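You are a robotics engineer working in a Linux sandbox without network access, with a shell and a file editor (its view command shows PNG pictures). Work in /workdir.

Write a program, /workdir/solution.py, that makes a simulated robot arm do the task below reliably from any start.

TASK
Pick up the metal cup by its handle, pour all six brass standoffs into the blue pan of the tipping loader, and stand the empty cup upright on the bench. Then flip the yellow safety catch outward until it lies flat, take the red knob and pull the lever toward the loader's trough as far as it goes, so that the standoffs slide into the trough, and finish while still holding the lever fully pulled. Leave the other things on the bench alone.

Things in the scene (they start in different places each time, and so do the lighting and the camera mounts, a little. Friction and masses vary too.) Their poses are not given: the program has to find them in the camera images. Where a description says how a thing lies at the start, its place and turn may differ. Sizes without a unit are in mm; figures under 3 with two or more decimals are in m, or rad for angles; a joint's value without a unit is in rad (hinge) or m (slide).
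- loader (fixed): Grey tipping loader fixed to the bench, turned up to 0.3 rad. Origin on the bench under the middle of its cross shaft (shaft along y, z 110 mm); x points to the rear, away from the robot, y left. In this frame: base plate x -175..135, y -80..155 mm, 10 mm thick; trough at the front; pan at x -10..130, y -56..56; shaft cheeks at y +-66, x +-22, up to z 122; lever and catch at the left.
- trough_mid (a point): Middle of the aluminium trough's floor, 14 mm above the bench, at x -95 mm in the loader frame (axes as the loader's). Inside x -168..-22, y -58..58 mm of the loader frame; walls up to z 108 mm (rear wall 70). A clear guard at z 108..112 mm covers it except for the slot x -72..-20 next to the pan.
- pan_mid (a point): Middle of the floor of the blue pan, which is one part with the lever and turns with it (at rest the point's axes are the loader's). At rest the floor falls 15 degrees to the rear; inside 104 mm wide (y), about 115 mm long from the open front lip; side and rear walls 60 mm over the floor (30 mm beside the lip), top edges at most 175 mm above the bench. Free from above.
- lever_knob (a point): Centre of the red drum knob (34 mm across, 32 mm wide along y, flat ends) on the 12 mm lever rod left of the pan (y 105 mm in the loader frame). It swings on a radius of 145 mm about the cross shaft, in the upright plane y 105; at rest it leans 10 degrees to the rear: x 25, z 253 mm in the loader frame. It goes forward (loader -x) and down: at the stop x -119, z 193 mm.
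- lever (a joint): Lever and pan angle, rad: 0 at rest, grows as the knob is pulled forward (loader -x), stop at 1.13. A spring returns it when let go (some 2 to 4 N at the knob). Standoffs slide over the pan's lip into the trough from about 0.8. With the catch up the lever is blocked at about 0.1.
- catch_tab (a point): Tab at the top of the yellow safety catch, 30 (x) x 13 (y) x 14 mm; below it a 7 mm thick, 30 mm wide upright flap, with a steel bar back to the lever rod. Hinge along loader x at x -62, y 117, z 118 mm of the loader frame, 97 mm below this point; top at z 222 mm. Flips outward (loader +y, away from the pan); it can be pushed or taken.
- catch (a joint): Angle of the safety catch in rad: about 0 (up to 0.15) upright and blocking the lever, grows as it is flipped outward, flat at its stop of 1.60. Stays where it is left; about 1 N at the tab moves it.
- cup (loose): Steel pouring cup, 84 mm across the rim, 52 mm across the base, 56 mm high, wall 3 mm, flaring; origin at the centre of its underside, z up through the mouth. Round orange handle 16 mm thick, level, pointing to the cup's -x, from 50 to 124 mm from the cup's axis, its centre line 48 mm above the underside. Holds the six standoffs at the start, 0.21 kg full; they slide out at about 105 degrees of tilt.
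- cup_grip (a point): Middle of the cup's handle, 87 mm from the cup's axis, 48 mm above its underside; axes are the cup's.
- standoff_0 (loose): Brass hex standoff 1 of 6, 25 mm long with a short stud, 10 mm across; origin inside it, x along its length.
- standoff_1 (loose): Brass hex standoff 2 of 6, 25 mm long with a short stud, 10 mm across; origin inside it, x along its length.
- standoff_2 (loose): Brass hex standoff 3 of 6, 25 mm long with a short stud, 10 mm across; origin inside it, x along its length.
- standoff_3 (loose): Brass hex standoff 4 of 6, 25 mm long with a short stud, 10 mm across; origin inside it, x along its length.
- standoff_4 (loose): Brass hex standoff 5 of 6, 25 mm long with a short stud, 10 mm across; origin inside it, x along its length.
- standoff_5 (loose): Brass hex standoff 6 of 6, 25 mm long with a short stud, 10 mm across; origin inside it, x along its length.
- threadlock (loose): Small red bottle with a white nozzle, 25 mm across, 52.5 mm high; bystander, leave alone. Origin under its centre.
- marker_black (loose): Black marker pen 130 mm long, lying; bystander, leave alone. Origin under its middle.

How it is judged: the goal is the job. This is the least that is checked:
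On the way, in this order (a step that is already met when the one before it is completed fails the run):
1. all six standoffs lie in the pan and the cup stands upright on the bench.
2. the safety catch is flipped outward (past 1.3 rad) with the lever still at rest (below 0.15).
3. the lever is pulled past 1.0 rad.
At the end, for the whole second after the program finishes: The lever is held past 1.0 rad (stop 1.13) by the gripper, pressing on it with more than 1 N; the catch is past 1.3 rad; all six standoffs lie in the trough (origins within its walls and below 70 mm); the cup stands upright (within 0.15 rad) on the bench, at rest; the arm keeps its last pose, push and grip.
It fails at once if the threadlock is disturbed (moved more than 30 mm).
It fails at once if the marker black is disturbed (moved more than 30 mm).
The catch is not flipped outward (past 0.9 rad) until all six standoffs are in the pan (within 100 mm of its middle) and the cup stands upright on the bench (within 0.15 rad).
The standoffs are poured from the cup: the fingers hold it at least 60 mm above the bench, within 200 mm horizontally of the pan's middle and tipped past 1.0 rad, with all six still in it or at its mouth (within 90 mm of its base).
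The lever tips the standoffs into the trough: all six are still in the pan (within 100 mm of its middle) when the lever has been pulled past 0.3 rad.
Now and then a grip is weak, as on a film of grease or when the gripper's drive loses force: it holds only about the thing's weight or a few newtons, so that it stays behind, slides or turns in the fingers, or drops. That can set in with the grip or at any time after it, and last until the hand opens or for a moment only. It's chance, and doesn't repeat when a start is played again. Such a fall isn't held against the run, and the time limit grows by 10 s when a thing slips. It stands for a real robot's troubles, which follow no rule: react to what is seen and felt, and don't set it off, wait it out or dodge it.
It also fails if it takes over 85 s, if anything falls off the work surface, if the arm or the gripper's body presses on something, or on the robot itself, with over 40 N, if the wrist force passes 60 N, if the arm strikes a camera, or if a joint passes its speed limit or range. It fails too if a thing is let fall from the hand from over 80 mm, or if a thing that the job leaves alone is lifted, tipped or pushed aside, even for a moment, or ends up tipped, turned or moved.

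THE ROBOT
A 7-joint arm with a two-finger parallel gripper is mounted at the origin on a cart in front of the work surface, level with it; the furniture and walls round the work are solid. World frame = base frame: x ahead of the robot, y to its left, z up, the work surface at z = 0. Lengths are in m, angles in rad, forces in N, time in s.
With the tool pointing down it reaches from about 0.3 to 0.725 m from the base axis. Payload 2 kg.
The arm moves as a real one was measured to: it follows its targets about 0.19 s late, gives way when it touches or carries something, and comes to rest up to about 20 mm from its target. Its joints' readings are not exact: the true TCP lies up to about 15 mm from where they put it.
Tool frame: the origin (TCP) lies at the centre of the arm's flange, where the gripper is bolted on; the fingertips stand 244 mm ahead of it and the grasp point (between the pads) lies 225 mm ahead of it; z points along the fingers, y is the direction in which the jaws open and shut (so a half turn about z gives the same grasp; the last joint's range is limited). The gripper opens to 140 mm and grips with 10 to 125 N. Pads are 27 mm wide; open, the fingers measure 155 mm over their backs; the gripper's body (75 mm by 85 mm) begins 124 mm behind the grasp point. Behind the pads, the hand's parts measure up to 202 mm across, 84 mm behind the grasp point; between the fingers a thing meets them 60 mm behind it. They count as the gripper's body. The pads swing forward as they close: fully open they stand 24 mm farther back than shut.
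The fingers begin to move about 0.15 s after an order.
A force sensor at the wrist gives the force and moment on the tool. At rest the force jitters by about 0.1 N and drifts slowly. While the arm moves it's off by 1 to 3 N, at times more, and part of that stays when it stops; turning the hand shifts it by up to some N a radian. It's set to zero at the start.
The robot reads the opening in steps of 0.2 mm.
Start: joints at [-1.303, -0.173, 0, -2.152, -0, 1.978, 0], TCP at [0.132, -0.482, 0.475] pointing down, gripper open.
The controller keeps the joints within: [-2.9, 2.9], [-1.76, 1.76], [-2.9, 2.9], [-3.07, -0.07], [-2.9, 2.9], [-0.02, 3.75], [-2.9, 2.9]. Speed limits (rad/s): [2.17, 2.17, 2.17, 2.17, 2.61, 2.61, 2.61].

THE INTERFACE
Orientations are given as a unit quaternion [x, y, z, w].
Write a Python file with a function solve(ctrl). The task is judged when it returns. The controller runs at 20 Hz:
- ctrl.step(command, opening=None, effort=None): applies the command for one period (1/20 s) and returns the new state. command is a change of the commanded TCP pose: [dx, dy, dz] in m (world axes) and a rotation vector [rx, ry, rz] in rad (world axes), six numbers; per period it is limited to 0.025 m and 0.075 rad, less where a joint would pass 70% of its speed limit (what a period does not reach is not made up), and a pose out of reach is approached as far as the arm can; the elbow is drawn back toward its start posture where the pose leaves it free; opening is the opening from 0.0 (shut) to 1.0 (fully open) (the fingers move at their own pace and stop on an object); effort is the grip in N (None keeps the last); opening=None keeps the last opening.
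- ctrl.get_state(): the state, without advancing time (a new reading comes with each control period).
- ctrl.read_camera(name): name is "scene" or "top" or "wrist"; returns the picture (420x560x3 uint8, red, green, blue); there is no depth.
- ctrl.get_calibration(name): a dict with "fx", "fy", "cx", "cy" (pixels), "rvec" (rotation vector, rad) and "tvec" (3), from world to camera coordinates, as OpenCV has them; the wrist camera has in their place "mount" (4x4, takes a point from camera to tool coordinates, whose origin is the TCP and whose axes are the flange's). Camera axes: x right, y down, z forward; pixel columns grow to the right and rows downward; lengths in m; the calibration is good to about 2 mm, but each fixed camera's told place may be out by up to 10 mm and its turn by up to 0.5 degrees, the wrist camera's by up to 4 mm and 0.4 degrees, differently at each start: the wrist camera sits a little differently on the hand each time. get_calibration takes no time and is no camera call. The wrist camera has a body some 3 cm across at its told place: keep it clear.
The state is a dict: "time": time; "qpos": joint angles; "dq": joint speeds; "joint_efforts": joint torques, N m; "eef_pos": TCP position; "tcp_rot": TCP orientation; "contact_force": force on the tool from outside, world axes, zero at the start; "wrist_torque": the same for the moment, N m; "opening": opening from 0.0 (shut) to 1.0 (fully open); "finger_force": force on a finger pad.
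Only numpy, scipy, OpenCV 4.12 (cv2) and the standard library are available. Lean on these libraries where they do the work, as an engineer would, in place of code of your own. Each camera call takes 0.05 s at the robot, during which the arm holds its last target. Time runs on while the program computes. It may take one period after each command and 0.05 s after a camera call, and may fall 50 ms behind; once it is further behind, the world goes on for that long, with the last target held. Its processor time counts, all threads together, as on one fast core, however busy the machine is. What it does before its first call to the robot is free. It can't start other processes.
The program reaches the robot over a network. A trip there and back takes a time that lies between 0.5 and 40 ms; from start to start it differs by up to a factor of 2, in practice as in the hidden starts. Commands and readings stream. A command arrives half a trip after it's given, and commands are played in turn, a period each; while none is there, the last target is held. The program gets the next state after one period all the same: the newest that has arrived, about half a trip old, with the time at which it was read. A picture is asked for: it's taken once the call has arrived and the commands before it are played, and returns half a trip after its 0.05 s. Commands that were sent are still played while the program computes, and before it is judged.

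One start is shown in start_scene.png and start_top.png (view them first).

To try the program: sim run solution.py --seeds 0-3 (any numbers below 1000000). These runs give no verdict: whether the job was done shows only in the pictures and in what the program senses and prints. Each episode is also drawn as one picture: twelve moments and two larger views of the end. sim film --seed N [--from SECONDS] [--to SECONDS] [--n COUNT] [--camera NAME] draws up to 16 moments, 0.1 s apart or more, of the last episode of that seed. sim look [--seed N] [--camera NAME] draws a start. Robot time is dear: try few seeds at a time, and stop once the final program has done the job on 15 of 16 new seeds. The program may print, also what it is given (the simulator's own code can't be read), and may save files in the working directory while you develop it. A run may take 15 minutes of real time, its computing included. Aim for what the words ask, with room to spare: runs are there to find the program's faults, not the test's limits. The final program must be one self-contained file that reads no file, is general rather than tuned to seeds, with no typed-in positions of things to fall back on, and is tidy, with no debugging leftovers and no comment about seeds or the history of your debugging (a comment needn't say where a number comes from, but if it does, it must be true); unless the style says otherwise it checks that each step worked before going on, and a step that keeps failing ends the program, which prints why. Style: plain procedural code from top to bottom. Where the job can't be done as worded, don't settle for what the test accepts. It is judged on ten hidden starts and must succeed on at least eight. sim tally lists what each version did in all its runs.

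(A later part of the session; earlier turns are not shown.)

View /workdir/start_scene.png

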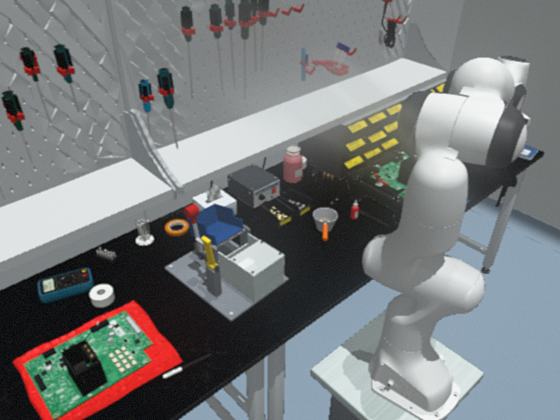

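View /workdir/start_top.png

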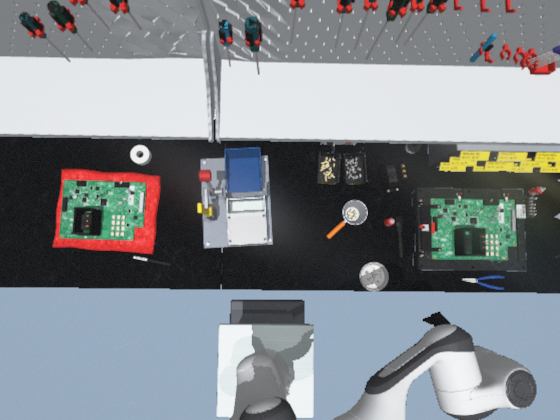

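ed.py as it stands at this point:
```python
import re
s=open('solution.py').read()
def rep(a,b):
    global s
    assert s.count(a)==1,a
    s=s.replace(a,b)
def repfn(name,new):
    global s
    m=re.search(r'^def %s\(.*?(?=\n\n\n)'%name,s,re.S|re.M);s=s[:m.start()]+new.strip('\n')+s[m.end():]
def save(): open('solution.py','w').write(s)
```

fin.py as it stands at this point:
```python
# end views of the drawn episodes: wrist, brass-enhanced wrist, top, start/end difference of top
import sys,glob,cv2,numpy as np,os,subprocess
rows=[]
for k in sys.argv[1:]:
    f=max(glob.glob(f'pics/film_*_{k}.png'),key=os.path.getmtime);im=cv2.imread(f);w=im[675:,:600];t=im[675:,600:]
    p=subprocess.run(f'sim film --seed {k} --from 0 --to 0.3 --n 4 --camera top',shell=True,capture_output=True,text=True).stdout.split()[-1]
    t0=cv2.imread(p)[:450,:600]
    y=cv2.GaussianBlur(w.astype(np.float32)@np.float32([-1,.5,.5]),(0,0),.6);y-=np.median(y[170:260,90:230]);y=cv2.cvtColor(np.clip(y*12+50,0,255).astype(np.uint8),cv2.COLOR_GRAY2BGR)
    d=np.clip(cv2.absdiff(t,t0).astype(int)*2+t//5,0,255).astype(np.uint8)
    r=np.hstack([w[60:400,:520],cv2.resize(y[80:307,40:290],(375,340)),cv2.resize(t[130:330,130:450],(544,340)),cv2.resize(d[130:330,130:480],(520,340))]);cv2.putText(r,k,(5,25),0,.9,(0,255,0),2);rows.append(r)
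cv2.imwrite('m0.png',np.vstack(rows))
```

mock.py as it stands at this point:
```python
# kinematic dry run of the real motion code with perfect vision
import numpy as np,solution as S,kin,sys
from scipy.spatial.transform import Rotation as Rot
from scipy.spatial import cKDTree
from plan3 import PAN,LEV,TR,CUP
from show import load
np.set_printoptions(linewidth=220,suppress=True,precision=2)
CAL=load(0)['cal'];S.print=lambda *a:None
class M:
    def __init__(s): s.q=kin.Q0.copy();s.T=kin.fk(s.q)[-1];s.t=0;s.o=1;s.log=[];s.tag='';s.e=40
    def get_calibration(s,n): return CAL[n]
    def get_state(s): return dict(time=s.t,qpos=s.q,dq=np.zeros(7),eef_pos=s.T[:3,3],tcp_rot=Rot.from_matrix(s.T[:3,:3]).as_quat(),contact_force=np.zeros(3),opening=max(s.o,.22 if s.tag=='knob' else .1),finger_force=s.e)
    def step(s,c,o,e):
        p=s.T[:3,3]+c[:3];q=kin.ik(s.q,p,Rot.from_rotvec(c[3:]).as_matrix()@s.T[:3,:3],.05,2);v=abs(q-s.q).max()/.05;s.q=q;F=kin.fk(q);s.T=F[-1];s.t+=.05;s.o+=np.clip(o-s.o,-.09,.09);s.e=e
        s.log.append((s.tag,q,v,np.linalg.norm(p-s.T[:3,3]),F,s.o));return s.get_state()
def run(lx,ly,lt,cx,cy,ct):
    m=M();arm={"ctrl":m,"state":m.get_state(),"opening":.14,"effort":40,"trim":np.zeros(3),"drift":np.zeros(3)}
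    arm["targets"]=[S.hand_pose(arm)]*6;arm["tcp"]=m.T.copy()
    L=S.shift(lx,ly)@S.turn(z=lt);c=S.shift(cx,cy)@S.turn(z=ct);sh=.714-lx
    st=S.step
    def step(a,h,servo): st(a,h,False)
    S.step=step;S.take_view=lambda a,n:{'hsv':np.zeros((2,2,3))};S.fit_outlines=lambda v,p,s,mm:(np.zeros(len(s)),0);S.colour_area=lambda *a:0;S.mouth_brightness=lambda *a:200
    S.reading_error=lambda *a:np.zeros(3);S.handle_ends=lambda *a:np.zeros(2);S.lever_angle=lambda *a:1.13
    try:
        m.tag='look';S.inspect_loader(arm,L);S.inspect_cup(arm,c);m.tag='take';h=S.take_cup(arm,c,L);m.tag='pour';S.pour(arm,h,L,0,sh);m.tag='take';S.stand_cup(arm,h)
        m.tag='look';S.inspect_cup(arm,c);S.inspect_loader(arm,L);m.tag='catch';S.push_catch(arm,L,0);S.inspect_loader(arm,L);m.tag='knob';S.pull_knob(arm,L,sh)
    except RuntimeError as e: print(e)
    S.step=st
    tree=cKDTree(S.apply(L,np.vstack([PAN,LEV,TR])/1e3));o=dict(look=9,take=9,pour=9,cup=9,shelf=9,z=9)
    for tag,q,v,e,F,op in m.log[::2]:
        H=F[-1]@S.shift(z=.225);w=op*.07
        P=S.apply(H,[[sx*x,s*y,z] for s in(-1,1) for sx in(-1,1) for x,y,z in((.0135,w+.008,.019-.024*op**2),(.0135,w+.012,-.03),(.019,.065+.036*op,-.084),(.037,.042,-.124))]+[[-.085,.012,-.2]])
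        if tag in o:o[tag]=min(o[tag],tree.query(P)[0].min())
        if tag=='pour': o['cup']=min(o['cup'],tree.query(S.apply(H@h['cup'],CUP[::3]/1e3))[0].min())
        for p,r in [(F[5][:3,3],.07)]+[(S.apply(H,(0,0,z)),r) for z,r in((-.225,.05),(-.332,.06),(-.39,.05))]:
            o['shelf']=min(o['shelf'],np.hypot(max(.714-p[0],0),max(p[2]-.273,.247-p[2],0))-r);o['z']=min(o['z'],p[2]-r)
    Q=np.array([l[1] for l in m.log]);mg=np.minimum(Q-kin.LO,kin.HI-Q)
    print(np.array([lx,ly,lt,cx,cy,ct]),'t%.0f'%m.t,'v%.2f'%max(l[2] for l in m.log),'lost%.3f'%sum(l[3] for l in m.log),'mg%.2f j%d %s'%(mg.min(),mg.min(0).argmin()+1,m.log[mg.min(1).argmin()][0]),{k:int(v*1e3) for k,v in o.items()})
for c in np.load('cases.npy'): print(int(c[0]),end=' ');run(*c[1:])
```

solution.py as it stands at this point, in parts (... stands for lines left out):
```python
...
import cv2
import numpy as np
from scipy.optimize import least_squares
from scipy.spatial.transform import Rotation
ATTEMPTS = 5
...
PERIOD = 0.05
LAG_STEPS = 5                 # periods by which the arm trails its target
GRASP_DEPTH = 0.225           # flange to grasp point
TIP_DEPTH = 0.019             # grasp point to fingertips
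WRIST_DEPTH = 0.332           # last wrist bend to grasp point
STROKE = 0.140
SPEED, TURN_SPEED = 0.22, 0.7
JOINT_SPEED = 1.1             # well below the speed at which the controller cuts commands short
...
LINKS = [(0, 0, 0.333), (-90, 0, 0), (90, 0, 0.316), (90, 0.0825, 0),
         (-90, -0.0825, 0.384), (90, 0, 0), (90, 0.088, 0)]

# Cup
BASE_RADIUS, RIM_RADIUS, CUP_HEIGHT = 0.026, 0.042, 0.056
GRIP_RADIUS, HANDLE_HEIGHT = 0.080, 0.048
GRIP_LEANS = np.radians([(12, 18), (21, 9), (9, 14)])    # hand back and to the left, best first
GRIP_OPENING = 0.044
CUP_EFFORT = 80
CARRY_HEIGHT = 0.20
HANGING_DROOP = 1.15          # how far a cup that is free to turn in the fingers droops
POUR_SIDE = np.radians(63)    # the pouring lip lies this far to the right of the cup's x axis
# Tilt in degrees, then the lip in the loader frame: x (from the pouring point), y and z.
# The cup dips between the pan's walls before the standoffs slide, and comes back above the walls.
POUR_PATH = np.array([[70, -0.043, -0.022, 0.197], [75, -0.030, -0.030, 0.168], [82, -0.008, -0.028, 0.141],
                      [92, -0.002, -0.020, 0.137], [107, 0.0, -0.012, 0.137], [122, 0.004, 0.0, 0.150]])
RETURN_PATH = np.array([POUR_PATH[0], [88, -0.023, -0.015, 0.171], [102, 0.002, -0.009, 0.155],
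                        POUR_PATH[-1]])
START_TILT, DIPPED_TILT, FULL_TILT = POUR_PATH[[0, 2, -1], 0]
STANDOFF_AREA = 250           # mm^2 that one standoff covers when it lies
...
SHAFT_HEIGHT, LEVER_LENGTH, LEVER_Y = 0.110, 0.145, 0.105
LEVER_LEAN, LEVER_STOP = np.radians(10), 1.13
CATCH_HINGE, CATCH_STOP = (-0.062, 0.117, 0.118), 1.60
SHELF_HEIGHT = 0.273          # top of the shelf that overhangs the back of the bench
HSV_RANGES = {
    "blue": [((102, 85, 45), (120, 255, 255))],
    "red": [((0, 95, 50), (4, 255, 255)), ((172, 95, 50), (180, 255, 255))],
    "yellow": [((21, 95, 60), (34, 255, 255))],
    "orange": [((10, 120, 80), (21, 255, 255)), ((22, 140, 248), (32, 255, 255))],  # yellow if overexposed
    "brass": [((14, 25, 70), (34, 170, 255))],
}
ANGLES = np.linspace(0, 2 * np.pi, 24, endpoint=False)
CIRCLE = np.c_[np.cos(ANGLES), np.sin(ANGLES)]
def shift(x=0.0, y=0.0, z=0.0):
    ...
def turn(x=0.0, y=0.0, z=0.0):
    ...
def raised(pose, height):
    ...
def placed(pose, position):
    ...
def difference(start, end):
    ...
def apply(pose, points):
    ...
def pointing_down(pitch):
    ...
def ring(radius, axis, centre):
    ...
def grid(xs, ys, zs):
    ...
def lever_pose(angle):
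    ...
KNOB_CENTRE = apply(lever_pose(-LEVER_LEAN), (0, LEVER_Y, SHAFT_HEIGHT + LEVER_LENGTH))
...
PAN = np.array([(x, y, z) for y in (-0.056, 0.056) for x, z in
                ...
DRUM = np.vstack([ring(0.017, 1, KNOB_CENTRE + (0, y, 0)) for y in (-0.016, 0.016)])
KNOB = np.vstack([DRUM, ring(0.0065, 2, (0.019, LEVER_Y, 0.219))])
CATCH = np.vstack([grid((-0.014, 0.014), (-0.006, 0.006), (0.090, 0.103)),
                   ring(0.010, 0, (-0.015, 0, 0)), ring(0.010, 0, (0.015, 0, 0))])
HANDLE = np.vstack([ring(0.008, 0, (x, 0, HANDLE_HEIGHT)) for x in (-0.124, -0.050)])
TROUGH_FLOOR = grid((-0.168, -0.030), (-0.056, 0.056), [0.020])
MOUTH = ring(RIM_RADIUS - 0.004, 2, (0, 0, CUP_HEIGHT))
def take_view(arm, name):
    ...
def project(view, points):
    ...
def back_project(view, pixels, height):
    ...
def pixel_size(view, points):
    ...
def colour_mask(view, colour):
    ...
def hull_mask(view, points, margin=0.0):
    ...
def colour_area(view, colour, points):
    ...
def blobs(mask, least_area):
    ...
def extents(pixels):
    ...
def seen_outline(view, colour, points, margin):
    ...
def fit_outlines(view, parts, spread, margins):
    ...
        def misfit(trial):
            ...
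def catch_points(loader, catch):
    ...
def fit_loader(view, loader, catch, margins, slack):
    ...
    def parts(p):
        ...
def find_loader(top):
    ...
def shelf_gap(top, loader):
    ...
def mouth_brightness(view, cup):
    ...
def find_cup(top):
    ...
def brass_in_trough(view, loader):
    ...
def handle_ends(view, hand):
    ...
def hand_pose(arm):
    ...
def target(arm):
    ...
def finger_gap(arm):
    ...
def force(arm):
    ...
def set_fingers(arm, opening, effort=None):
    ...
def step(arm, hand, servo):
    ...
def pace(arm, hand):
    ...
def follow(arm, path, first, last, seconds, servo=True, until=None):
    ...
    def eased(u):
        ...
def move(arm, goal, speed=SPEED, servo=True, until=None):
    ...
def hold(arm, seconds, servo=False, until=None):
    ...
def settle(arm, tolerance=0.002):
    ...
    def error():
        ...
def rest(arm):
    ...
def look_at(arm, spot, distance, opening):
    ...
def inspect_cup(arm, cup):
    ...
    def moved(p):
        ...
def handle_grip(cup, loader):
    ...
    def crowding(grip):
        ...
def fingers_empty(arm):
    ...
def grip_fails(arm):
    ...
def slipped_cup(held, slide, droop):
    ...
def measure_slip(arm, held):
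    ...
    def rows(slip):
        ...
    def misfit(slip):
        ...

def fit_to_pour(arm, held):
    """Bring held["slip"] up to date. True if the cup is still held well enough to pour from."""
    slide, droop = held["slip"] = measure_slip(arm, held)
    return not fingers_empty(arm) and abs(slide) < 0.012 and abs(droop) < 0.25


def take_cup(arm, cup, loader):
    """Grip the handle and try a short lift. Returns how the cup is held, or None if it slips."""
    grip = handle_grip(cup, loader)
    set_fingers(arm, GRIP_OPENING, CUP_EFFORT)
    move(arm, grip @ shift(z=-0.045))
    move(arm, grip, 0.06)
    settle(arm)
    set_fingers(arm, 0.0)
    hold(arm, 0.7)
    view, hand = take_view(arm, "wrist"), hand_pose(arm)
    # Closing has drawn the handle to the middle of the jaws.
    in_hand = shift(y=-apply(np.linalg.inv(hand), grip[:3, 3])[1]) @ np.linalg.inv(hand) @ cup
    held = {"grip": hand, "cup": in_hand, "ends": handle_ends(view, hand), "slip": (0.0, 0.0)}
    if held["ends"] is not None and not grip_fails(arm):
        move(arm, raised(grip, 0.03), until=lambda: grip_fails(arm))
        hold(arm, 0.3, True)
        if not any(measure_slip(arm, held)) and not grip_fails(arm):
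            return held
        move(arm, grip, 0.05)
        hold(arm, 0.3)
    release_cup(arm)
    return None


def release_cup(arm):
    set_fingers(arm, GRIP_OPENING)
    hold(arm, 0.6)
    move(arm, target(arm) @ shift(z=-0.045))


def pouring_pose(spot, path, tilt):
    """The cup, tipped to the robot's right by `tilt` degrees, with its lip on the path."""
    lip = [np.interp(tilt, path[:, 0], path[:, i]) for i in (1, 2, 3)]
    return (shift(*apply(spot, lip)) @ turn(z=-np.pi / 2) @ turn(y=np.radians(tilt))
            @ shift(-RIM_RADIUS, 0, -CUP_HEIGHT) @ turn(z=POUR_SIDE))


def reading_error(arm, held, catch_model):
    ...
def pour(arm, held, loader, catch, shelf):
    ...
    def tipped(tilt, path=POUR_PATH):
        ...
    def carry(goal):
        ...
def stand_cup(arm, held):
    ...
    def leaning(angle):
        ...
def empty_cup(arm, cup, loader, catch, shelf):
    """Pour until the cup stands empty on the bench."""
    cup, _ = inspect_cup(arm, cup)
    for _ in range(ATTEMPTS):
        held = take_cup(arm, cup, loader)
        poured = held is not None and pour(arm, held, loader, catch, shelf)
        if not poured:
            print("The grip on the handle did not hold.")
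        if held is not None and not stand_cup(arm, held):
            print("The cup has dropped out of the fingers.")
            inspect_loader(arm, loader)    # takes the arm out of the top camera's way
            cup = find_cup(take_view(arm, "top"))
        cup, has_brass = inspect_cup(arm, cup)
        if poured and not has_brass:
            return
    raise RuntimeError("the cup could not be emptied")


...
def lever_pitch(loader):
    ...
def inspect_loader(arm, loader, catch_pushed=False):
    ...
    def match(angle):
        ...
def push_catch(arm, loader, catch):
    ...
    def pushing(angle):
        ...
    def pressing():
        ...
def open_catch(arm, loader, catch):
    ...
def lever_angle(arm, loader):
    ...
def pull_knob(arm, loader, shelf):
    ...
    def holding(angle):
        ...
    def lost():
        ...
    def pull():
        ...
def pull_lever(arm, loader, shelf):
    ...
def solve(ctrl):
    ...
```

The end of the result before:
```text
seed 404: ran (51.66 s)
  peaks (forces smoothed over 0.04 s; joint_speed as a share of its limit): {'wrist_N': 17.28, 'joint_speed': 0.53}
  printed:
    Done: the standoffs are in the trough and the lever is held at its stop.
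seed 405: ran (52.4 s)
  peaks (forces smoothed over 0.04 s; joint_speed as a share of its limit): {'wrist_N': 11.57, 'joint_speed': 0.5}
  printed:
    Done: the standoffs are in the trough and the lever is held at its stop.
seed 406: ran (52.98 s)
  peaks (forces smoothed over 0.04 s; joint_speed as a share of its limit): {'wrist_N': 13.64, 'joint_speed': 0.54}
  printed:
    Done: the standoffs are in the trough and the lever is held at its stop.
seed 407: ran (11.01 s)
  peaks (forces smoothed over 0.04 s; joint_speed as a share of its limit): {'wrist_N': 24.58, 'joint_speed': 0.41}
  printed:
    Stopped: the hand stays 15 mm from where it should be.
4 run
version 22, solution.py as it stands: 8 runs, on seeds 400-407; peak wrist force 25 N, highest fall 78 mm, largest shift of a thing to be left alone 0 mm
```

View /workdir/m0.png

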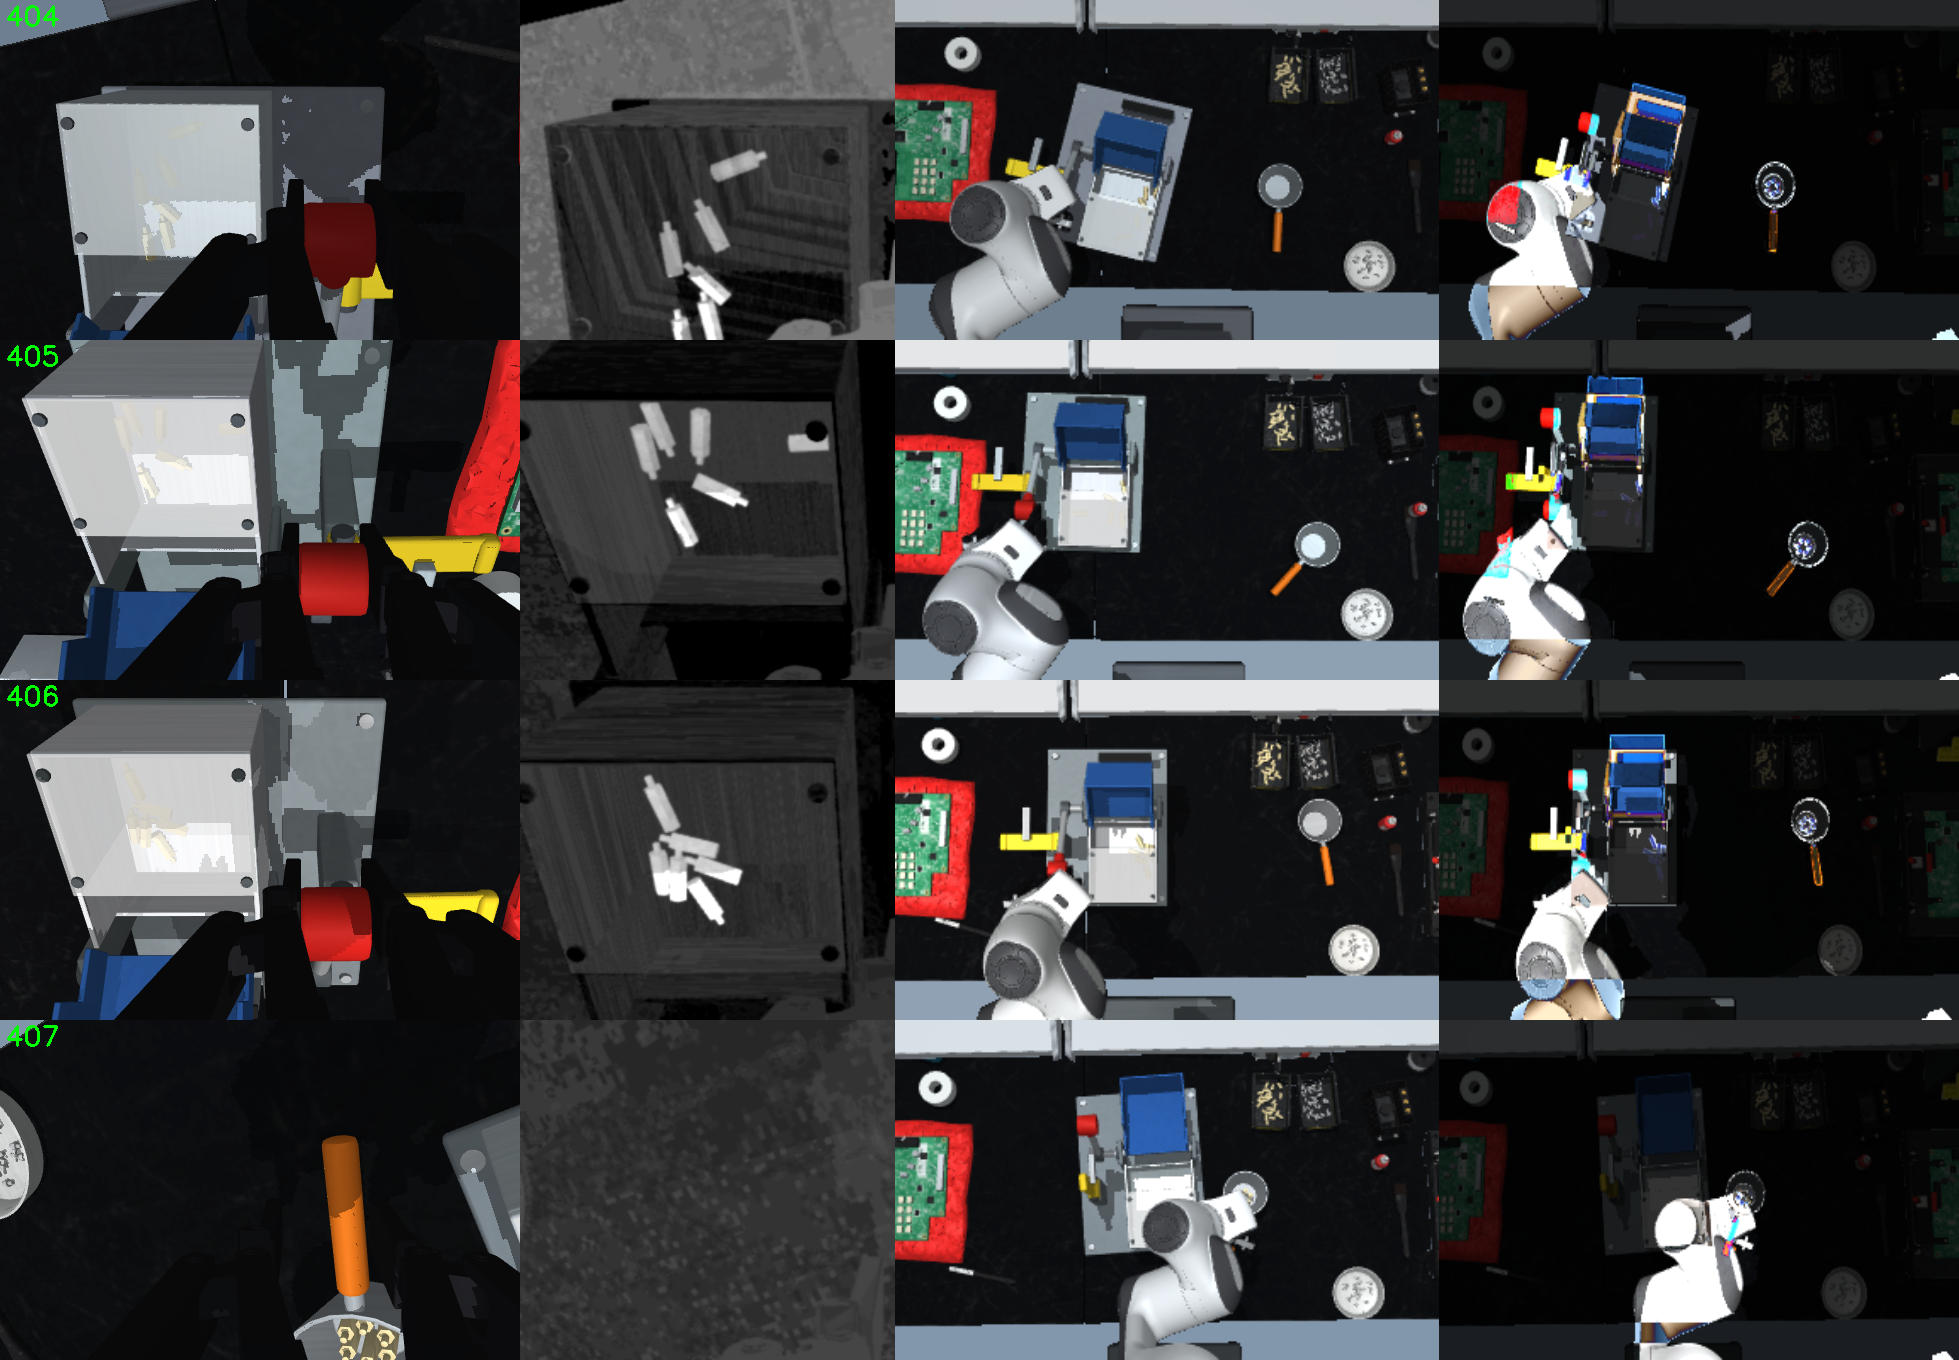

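```bash
cd /workdir; sim film --seed 407 --from 7.5 --to 9.6 --n 4 --camera top; sim film --seed 407 --from 7.5 --to 9.6 --n 4 --camera scene; cat solution_dev.py wrap.py > dev.py; cat >> dev.py <<'E'
def take_cup(arm,cup,loader):
    print('cup in loader',(np.linalg.inv(loader)@cup).round(3),'grip',(np.linalg.inv(loader)@handle_grip(cup,loader)).round(3),loader.round(3));raise RuntimeError('test stop')
E
sim run dev.py --seeds 407; python3 - <<'E'
import numpy as np,solution as S
np.set_printoptions(precision=0,suppress=True)
o=[]
for c in np.load('cases.npy'):
    L=S.shift(c[1],c[2])@S.turn(z=c[3]);C=S.shift(c[4],c[5])@S.turn(z=c[6]);K=np.linalg.inv(L)@C
    o.append((c[0],*K[:2,3]*1e3,*S.apply(K,(-.08,0,0))[:2]*1e3,np.degrees(c[6]-c[3])))
o=np.array(o);print(o[np.argsort(-o[:,4])][:8])
E
```

```text
picture: /workdir/pics/part_94_407.png
picture: /workdir/pics/part_95_407.png
seed 407: ran (8.05 s)
  peaks (forces smoothed over 0.04 s; joint_speed as a share of its limit): {'wrist_N': 2.46, 'joint_speed': 0.3}
  printed:
    0.1 top [0.585 0.007] 0.06 0.136 [ 0.51  -0.156] -0.38
    4.6 loader [0.5782 0.0034 0.0115] 0.06 0.43 0
    6.7 cup [ 5.057e-01 -1.589e-01  3.000e-04] [-0.0031 -0.0048  0.0003 -0.0107] 0.24 108.0 560
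    6.7 cup in loader [[ 0.905  0.425  0.    -0.08 ]
     [-0.425  0.905  0.    -0.159]
     [ 0.     0.     1.    -0.011]
     [ 0.     0.     0.     1.   ]] grip [[ 0.91  -0.413  0.04  -0.152]
     [-0.386 -0.878 -0.283 -0.125]
     [ 0.152  0.242 -0.958  0.037]
     [ 0.     0.     0.     1.   ]] [[ 0.999 -0.044  0.     0.578]
     [ 0.044  0.999  0.     0.003]
     [ 0.     0.     1.     0.011]
     [ 0.     0.     0.     1.   ]]
    6.7 Stopped: test stop.
    rec 96767620_027
seed 407 drawn, picture: /workdir/pics/film_146_407.png
1 run
[[  62.  -49. -155. -128. -163.    6.]
 [  44.   -3. -227.  -68. -181.  -36.]
 [  68.   -6. -200.  -84. -184.  -11.]
 [   0. -152. -240. -213. -188.  -41.]
 [  65.  -31. -247.  -91. -194.  -41.]
 [  43.  -73. -262. -121. -197.  -54.]
 [  14.  -81. -249. -144. -200.  -38.]
 [  23. -147. -170. -221. -201.   23.]]
```

View /workdir/pics/part_94_407.png

View /workdir/pics/part_95_407.png

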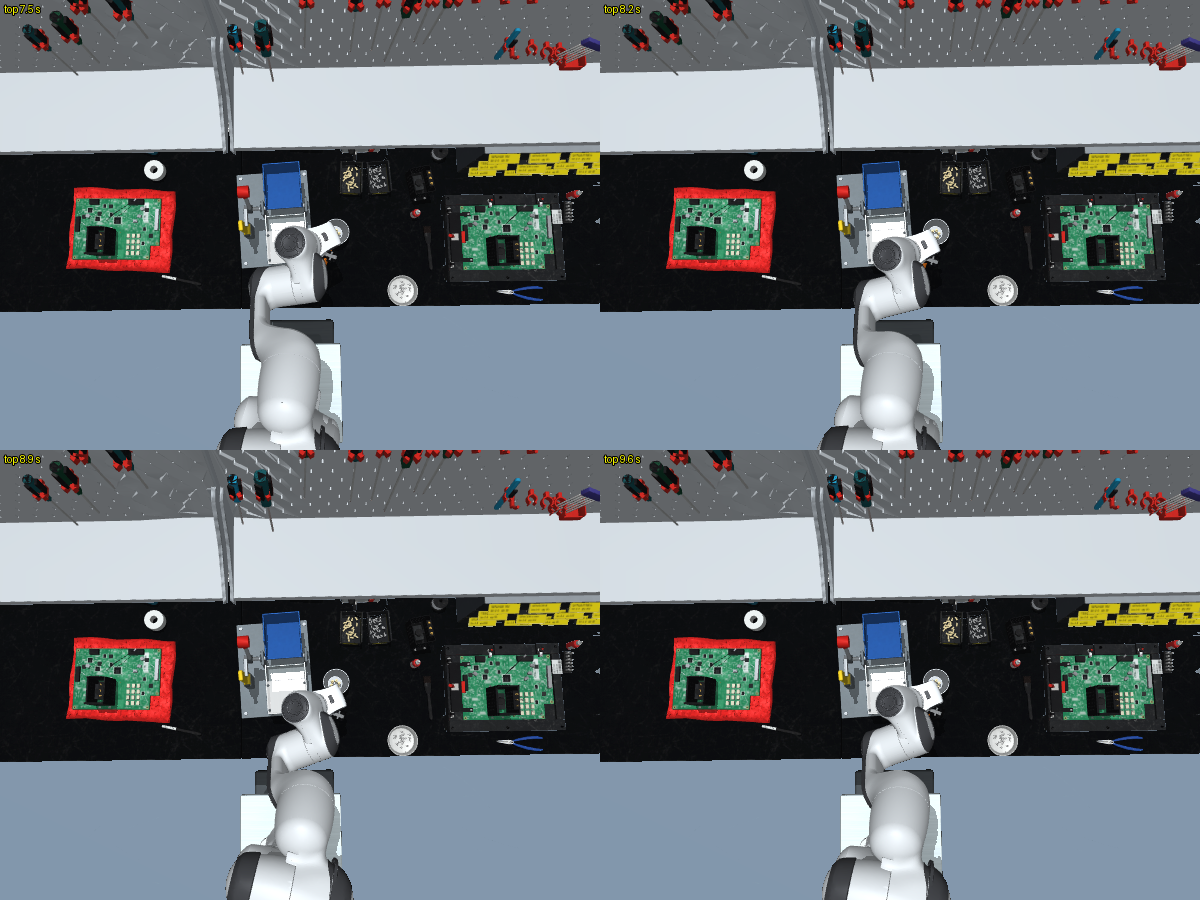

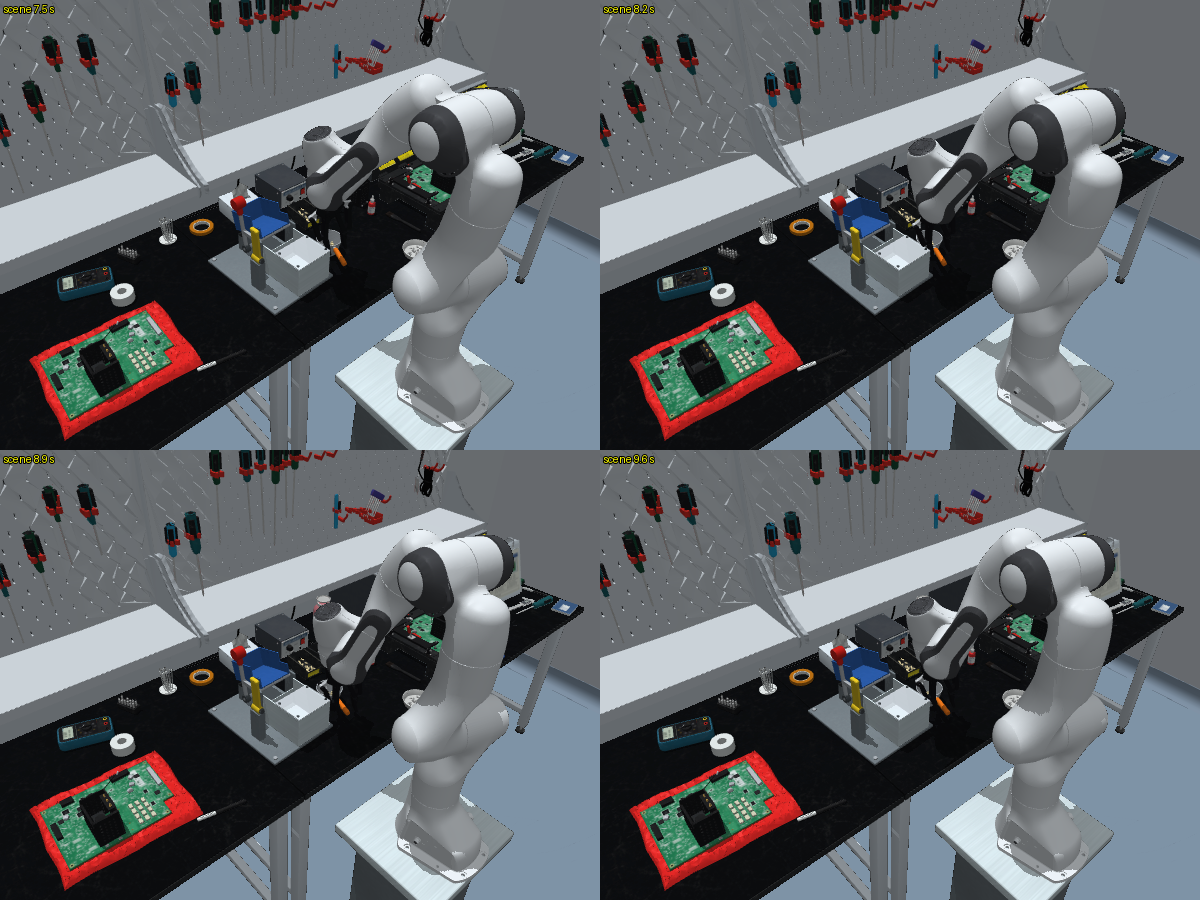

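```bash
cd /workdir; cp solution_dev.py solution.py; python3 - <<'E'
from ed import *
rep('''GRIP_OPENING = 0.044
''','''TURNING_LEAN = np.radians((6, -20))                      # away from the loader; no good for pouring
GRIP_OPENING = 0.044
''')
repfn('handle_grip','''
def handle_grip(cup, back, left):
    return cup @ shift(-GRIP_RADIUS, 0, HANDLE_HEIGHT) @ turn(x=-left) @ pointing_down(back)


def knuckle_room(grip, loader):
    """Room between the hand's left knuckle and the side of the trough."""
    return -0.062 - apply(np.linalg.inv(loader) @ grip, (0, -0.078, -0.084))[1]


def pouring_grip(cup, loader):
    """The hand leans away from the pouring side, so that the wrist stays above the bench while pouring.

    Takes the lean that least crowds the wrist against the robot's base or the knuckles against the loader.
    """
    def crowding(grip):
        wrist = apply(grip, (0, 0, -WRIST_DEPTH))
        return max(0.325 - np.hypot(*wrist[:2]), 0.033 - knuckle_room(grip, loader), 0.0)

    return min((handle_grip(cup, *lean) for lean in GRIP_LEANS), key=crowding)
''')
rep('def take_cup(arm, cup, loader):','def take_cup(arm, cup, grip):')
rep('''    grip = handle_grip(cup, loader)
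''','')
rep('''def pouring_pose(''','''def turn_cup(arm, held, loader):
    """Turn the lifted cup over its place until its handle points away from the loader."""
    place = (held["grip"] @ held["cup"])[:3, 3]
    held["grip"] = placed(loader @ turn(z=0.35), place) @ np.linalg.inv(held["cup"])
    move(arm, raised(held["grip"], 0.03), until=lambda: grip_fails(arm))


def pouring_pose(''')
rep('''        held = take_cup(arm, cup, loader)
        poured = held is not None and pour(arm, held, loader, catch, shelf)
        if not poured:
            print("The grip on the handle did not hold.")
''','''        grip = pouring_grip(cup, loader)
        crowded = knuckle_room(grip, loader) < 0.016
        held = take_cup(arm, cup, handle_grip(cup, *TURNING_LEAN) if crowded else grip)
        poured = False
        if held is None:
            print("The grip on the handle did not hold.")
        elif crowded:
            print("The handle is too near the loader for the pouring grip: turning the cup first.")
            turn_cup(arm, held, loader)
        elif pour(arm, held, loader, catch, shelf):
            poured = True
        else:
            print("The grip gave way before the pour.")
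''')
save()
import re
m=open('mock.py').read()
m=m.replace("m.tag='take';h=S.take_cup(arm,c,L);","""m.tag='take'
        if S.knuckle_room(S.pouring_grip(c,L),L)<.016:
            h=S.take_cup(arm,c,S.handle_grip(c,*S.TURNING_LEAN));S.turn_cup(arm,h,L);S.stand_cup(arm,h);c=h['grip']@h['cup'];m.tag='look';S.inspect_cup(arm,c);m.tag='take';print('TURN room %.3f'%S.knuckle_room(S.pouring_grip(c,L),L),end=' ')
        h=S.take_cup(arm,c,S.pouring_grip(c,L));""").replace("np.load('cases.npy')","np.load(sys.argv[1] if sys.argv[1:] else 'cases.npy')")
open('mock.py','w').write(m)
E
cp solution.py solution_dev.py; python3 - <<'E'
import numpy as np,solution as S
cs=[(407,.578,.003,.044,.506,-.159,-.395)];rng=np.random.default_rng(0)
while len(cs)<30:
    l=rng.uniform([.48,-.07,-.3],[.65,.1,.3]);c=rng.uniform([.41,-.3,-1.0],[.59,-.1,.5]);L=S.shift(*l[:2])@S.turn(z=l[2]);C=S.shift(*c[:2])@S.turn(z=c[2]);K=np.linalg.inv(L)@C
    if K[1,3]<-.15 and S.apply(K,(-.124,0,0))[1]<-.10 and S.knuckle_room(S.pouring_grip(C,L),L)<.022 and np.hypot(*c[:2])>.45: cs.append((len(cs),*l,*c))
np.save('crowd.npy',cs)
E
python3 mock.py crowd.npy; python3 mock.py > mock2.txt; grep TURN mock2.txt; wc -l mock2.txt
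```

```text
407 TURN room 0.037 [ 0.58  0.    0.04  0.51 -0.16 -0.4 ] t54 v1.14 lost0.001 mg0.17 j4 take {'look': 54, 'take': 36, 'pour': 37, 'cup': 14, 'shelf': 108, 'z': 98}
1 TURN room 0.044 [ 0.58 -0.    0.3   0.59 -0.16 -0.02] t55 v1.17 lost0.000 mg0.10 j4 knob {'look': 48, 'take': 39, 'pour': 25, 'cup': 12, 'shelf': 109, 'z': 76}
2 [ 0.6  -0.   -0.22  0.54 -0.19 -0.53] t45 v1.30 lost0.000 mg0.35 j4 knob {'look': 31, 'take': 13, 'pour': 39, 'cup': 13, 'shelf': 129, 'z': 76}
3 TURN room 0.087 [ 0.54 -0.04 -0.03  0.55 -0.25 -0.92] t55 v1.18 lost0.000 mg0.24 j4 knob {'look': 72, 'take': 39, 'pour': 41, 'cup': 14, 'shelf': 149, 'z': 98}
4 TURN room 0.073 [ 0.58  0.03  0.28  0.42 -0.2   0.12] t55 v1.19 lost0.000 mg0.13 j4 knob {'look': 93, 'take': 95, 'pour': 25, 'cup': 13, 'shelf': 159, 'z': 76}
5 TURN room 0.060 [ 0.62  0.    0.29  0.59 -0.2   0.13] t54 v1.12 lost0.000 mg0.08 j4 knob {'look': 74, 'take': 64, 'pour': 31, 'cup': 12, 'shelf': 63, 'z': 98}
6 TURN room 0.040 [ 0.58 -0.05 -0.07  0.42 -0.2  -0.36] t54 v1.15 lost0.000 mg0.08 j4 take {'look': 73, 'take': 60, 'pour': 34, 'cup': 14, 'shelf': 105, 'z': 66}
7 TURN room 0.053 [ 0.55  0.07 -0.25  0.57 -0.11 -0.61] t55 v1.21 lost0.000 mg0.39 j4 take {'look': 33, 'take': 39, 'pour': 48, 'cup': 13, 'shelf': 137, 'z': 98}
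8 TURN room 0.066 [ 0.64 -0.06  0.17  0.5  -0.27 -0.45] t55 v1.13 lost0.000 mg0.13 j4 knob {'look': 82, 'take': 78, 'pour': 38, 'cup': 14, 'shelf': 46, 'z': 98}
9 [ 0.49  0.1   0.19  0.43 -0.13 -0.61] t45 v1.07 lost0.000 mg0.27 j4 take {'look': 33, 'take': 4, 'pour': 28, 'cup': 14, 'shelf': 195, 'z': 66}
10 TURN room 0.075 [ 0.51  0.01  0.3   0.41 -0.23 -0.5 ] t56 v1.16 lost0.000 mg0.11 j4 take {'look': 88, 'take': 60, 'pour': 31, 'cup': 12, 'shelf': 176, 'z': 98}
11 TURN room 0.060 [ 0.59 -0.03 -0.17  0.52 -0.2  -0.72] t54 v1.22 lost0.000 mg0.28 j4 take {'look': 55, 'take': 48, 'pour': 50, 'cup': 14, 'shelf': 101, 'z': 98}
12 TURN room 0.034 [ 0.58 -0.07 -0.1   0.41 -0.2  -0.09] t53 v1.14 lost0.000 mg0.04 j4 take {'look': 73, 'take': 66, 'pour': 37, 'cup': 14, 'shelf': 100, 'z': 66}
13 TURN room 0.057 [ 0.49 -0.02 -0.26  0.42 -0.19 -0.72] t54 v1.12 lost0.000 mg0.04 j4 take {'look': 52, 'take': 49, 'pour': 46, 'cup': 13, 'shelf': 196, 'z': 66}
14 TURN room 0.040 [ 0.58 -0.04 -0.08  0.56 -0.21 -0.49] t54 v1.17 lost0.000 mg0.22 j4 knob {'look': 38, 'take': 33, 'pour': 44, 'cup': 15, 'shelf': 105, 'z': 98}
15 TURN room 0.079 [ 0.55  0.06  0.11  0.53 -0.15 -0.4 ] t55 v1.15 lost0.000 mg0.24 j4 take {'look': 71, 'take': 63, 'pour': 35, 'cup': 14, 'shelf': 140, 'z': 98}
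16 TURN room 0.062 [ 0.58 -0.06  0.08  0.56 -0.24 -0.22] t54 v1.13 lost0.000 mg0.14 j4 knob {'look': 61, 'take': 53, 'pour': 36, 'cup': 14, 'shelf': 102, 'z': 98}
17 TURN room 0.079 [ 0.56  0.06  0.25  0.57 -0.14 -0.52] t56 v1.16 lost0.000 mg0.19 j4 knob {'look': 67, 'take': 51, 'pour': 33, 'cup': 13, 'shelf': 128, 'z': 98}
18 TURN room 0.057 [ 0.53 -0.01  0.12  0.47 -0.19 -0.02] t54 v1.14 lost0.000 mg0.11 j4 take {'look': 69, 'take': 57, 'pour': 35, 'cup': 14, 'shelf': 154, 'z': 98}
19 TURN room 0.049 [ 0.64 -0.04 -0.25  0.46 -0.17 -0.6 ] t54 v1.16 lost0.000 mg0.16 j4 take {'look': 74, 'take': 63, 'pour': 46, 'cup': 13, 'shelf': 45, 'z': 66}
20 TURN room 0.046 [ 0.56 -0.04 -0.14  0.42 -0.18 -0.36] t53 v1.16 lost0.000 mg0.03 j4 take {'look': 69, 'take': 63, 'pour': 40, 'cup': 14, 'shelf': 121, 'z': 66}
21 [ 0.57  0.04 -0.08  0.44 -0.16 -1.  ] t45 v1.09 lost0.000 mg0.32 j4 knob {'look': 38, 'take': 5, 'pour': 32, 'cup': 14, 'shelf': 109, 'z': 66}
22 [ 0.54  0.03 -0.24  0.59 -0.17 -0.31] t45 v1.29 lost0.000 mg0.41 j4 look {'look': 25, 'take': 14, 'pour': 35, 'cup': 13, 'shelf': 151, 'z': 76}
23 [ 0.58 -0.07 -0.16  0.59 -0.28 -0.79] t44 v1.06 lost0.000 mg0.25 j4 knob {'look': 5, 'take': 1, 'pour': 23, 'cup': 14, 'shelf': 107, 'z': 66}
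24 TURN room 0.080 [ 0.58  0.06  0.21  0.57 -0.15 -0.48] t56 v1.16 lost0.000 mg0.17 j4 knob {'look': 76, 'take': 55, 'pour': 36, 'cup': 13, 'shelf': 109, 'z': 98}
25 TURN room 0.082 [ 0.53  0.05  0.11  0.58 -0.15 -0.42] t55 v1.15 lost0.000 mg0.27 j4 knob {'look': 61, 'take': 56, 'pour': 35, 'cup': 14, 'shelf': 144, 'z': 98}
26 TURN room 0.044 [ 0.56  0.06  0.24  0.48 -0.12  0.02] t54 v1.20 lost0.000 mg0.17 j4 take {'look': 64, 'take': 49, 'pour': 25, 'cup': 13, 'shelf': 179, 'z': 76}
27 TURN room 0.070 [ 0.63  0.06 -0.1   0.58 -0.13 -0.42] t55 v1.24 lost0.000 mg0.36 j4 knob {'look': 64, 'take': 61, 'pour': 46, 'cup': 14, 'shelf': 61, 'z': 98}
28 TURN room 0.084 [ 0.51  0.08  0.24  0.55 -0.12 -0.55] t56 v1.16 lost0.000 mg0.28 j4 take {'look': 71, 'take': 54, 'pour': 34, 'cup': 13, 'shelf': 152, 'z': 98}
29 [ 0.51 -0.01  0.18  0.43 -0.23 -0.03] t45 v1.12 lost0.000 mg0.14 j4 take {'look': 41, 'take': 23, 'pour': 28, 'cup': 14, 'shelf': 170, 'z': 66}
62 TURN room 0.047 [ 0.52 -0.05  0.27  0.51 -0.21  0.38] t54 v1.17 lost0.000 mg0.18 j4 knob {'look': 60, 'take': 43, 'pour': 25, 'cup': 13, 'shelf': 182, 'z': 76}
72 mock2.txt
```

```bash
cd /workdir; cp solution_dev.py solution.py; python3 - <<'E'
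from ed import *
rep('''        crowded = knuckle_room(grip, loader) < 0.016
''','''        heading = difference(loader, cup)[5]
        crowded = knuckle_room(grip, loader) < KNUCKLE_ROOM and heading < FREE_HEADING - 0.1
''')
rep('0.033 - knuckle_room','KNUCKLE_ROOM - knuckle_room')
rep('turn(z=0.35)','turn(z=FREE_HEADING)')
rep('''GRIP_OPENING = 0.044
''','''KNUCKLE_ROOM = 0.033
FREE_HEADING = 0.35           # the cup's turn in the loader frame with its handle clear of the trough
GRIP_OPENING = 0.044
''')
save()
E
cp solution.py solution_dev.py; sed -i 's/L),L)<.016:/L),L)<S.KNUCKLE_ROOM and S.difference(L,c)[5]<.25:/' mock.py; python3 - <<'E'
import numpy as np,solution as S
cs=[];rng=np.random.default_rng(1)
while len(cs)<40:
    l=rng.uniform([.48,-.07,-.3],[.65,.1,.3]);c=rng.uniform([.41,-.3,-1.0],[.59,-.1,.5]);L=S.shift(*l[:2])@S.turn(z=l[2]);C=S.shift(*c[:2])@S.turn(z=c[2]);K=np.linalg.inv(L)@C
    if K[1,3]<-.15 and .02<S.knuckle_room(S.pouring_grip(C,L),L)<.045 and np.hypot(*c[:2])>.45: cs.append((len(cs),*l,*c))
np.save('crowd2.npy',cs)
E
python3 mock.py crowd2.npy > mock3.txt & python3 mock.py > mock2.txt; wait; python3 - <<'E'
import re
for f in('mock3.txt','mock2.txt'):
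    L=[l for l in open(f) if '{' in l];d=[eval(l[l.index('{'):]) for l in L]
    print(f,len(L),'turns',sum('TURN' in l for l in L),{k:sorted(x[k] for x in d)[:3] for k in d[0]},'mg',min(float(re.search(r'mg(-?[\d.]+)',l)[1]) for l in L),'lost',max(float(re.search(r'lost([\d.]+)',l)[1]) for l in L))
E
grep -v '# DEV' solution_dev.py > solution.py; md5sum solution.py; awk 'length>110' solution.py; sim run solution.py --seeds 407; python3 fin.py 407
```

View /workdir/m0.png

```text
mock3.txt 40 turns 17 {'look': [9, 16, 25], 'take': [7, 14, 15], 'pour': [23, 27, 28], 'cup': [10, 12, 12], 'shelf': [46, 47, 56], 'z': [66, 66, 66]} mg 0.04 lost 0.001
mock2.txt 72 turns 2 {'look': [27, 34, 34], 'take': [20, 21, 27], 'pour': [23, 25, 31], 'cup': [12, 12, 12], 'shelf': [46, 47, 50], 'z': [66, 66, 66]} mg 0.1 lost 0.001
ba8ea59e5f3d8cf95002cf625b310ea3  solution.py
seed 407: ran (61.31 s)
  peaks (forces smoothed over 0.04 s; joint_speed as a share of its limit): {'wrist_N': 11.05, 'joint_speed': 0.53}
  printed:
    The handle is too near the loader for the pouring grip: turning the cup first.
    Done: the standoffs are in the trough and the lever is held at its stop.
seed 407 drawn, picture: /workdir/pics/film_147_407.png
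1 run
```

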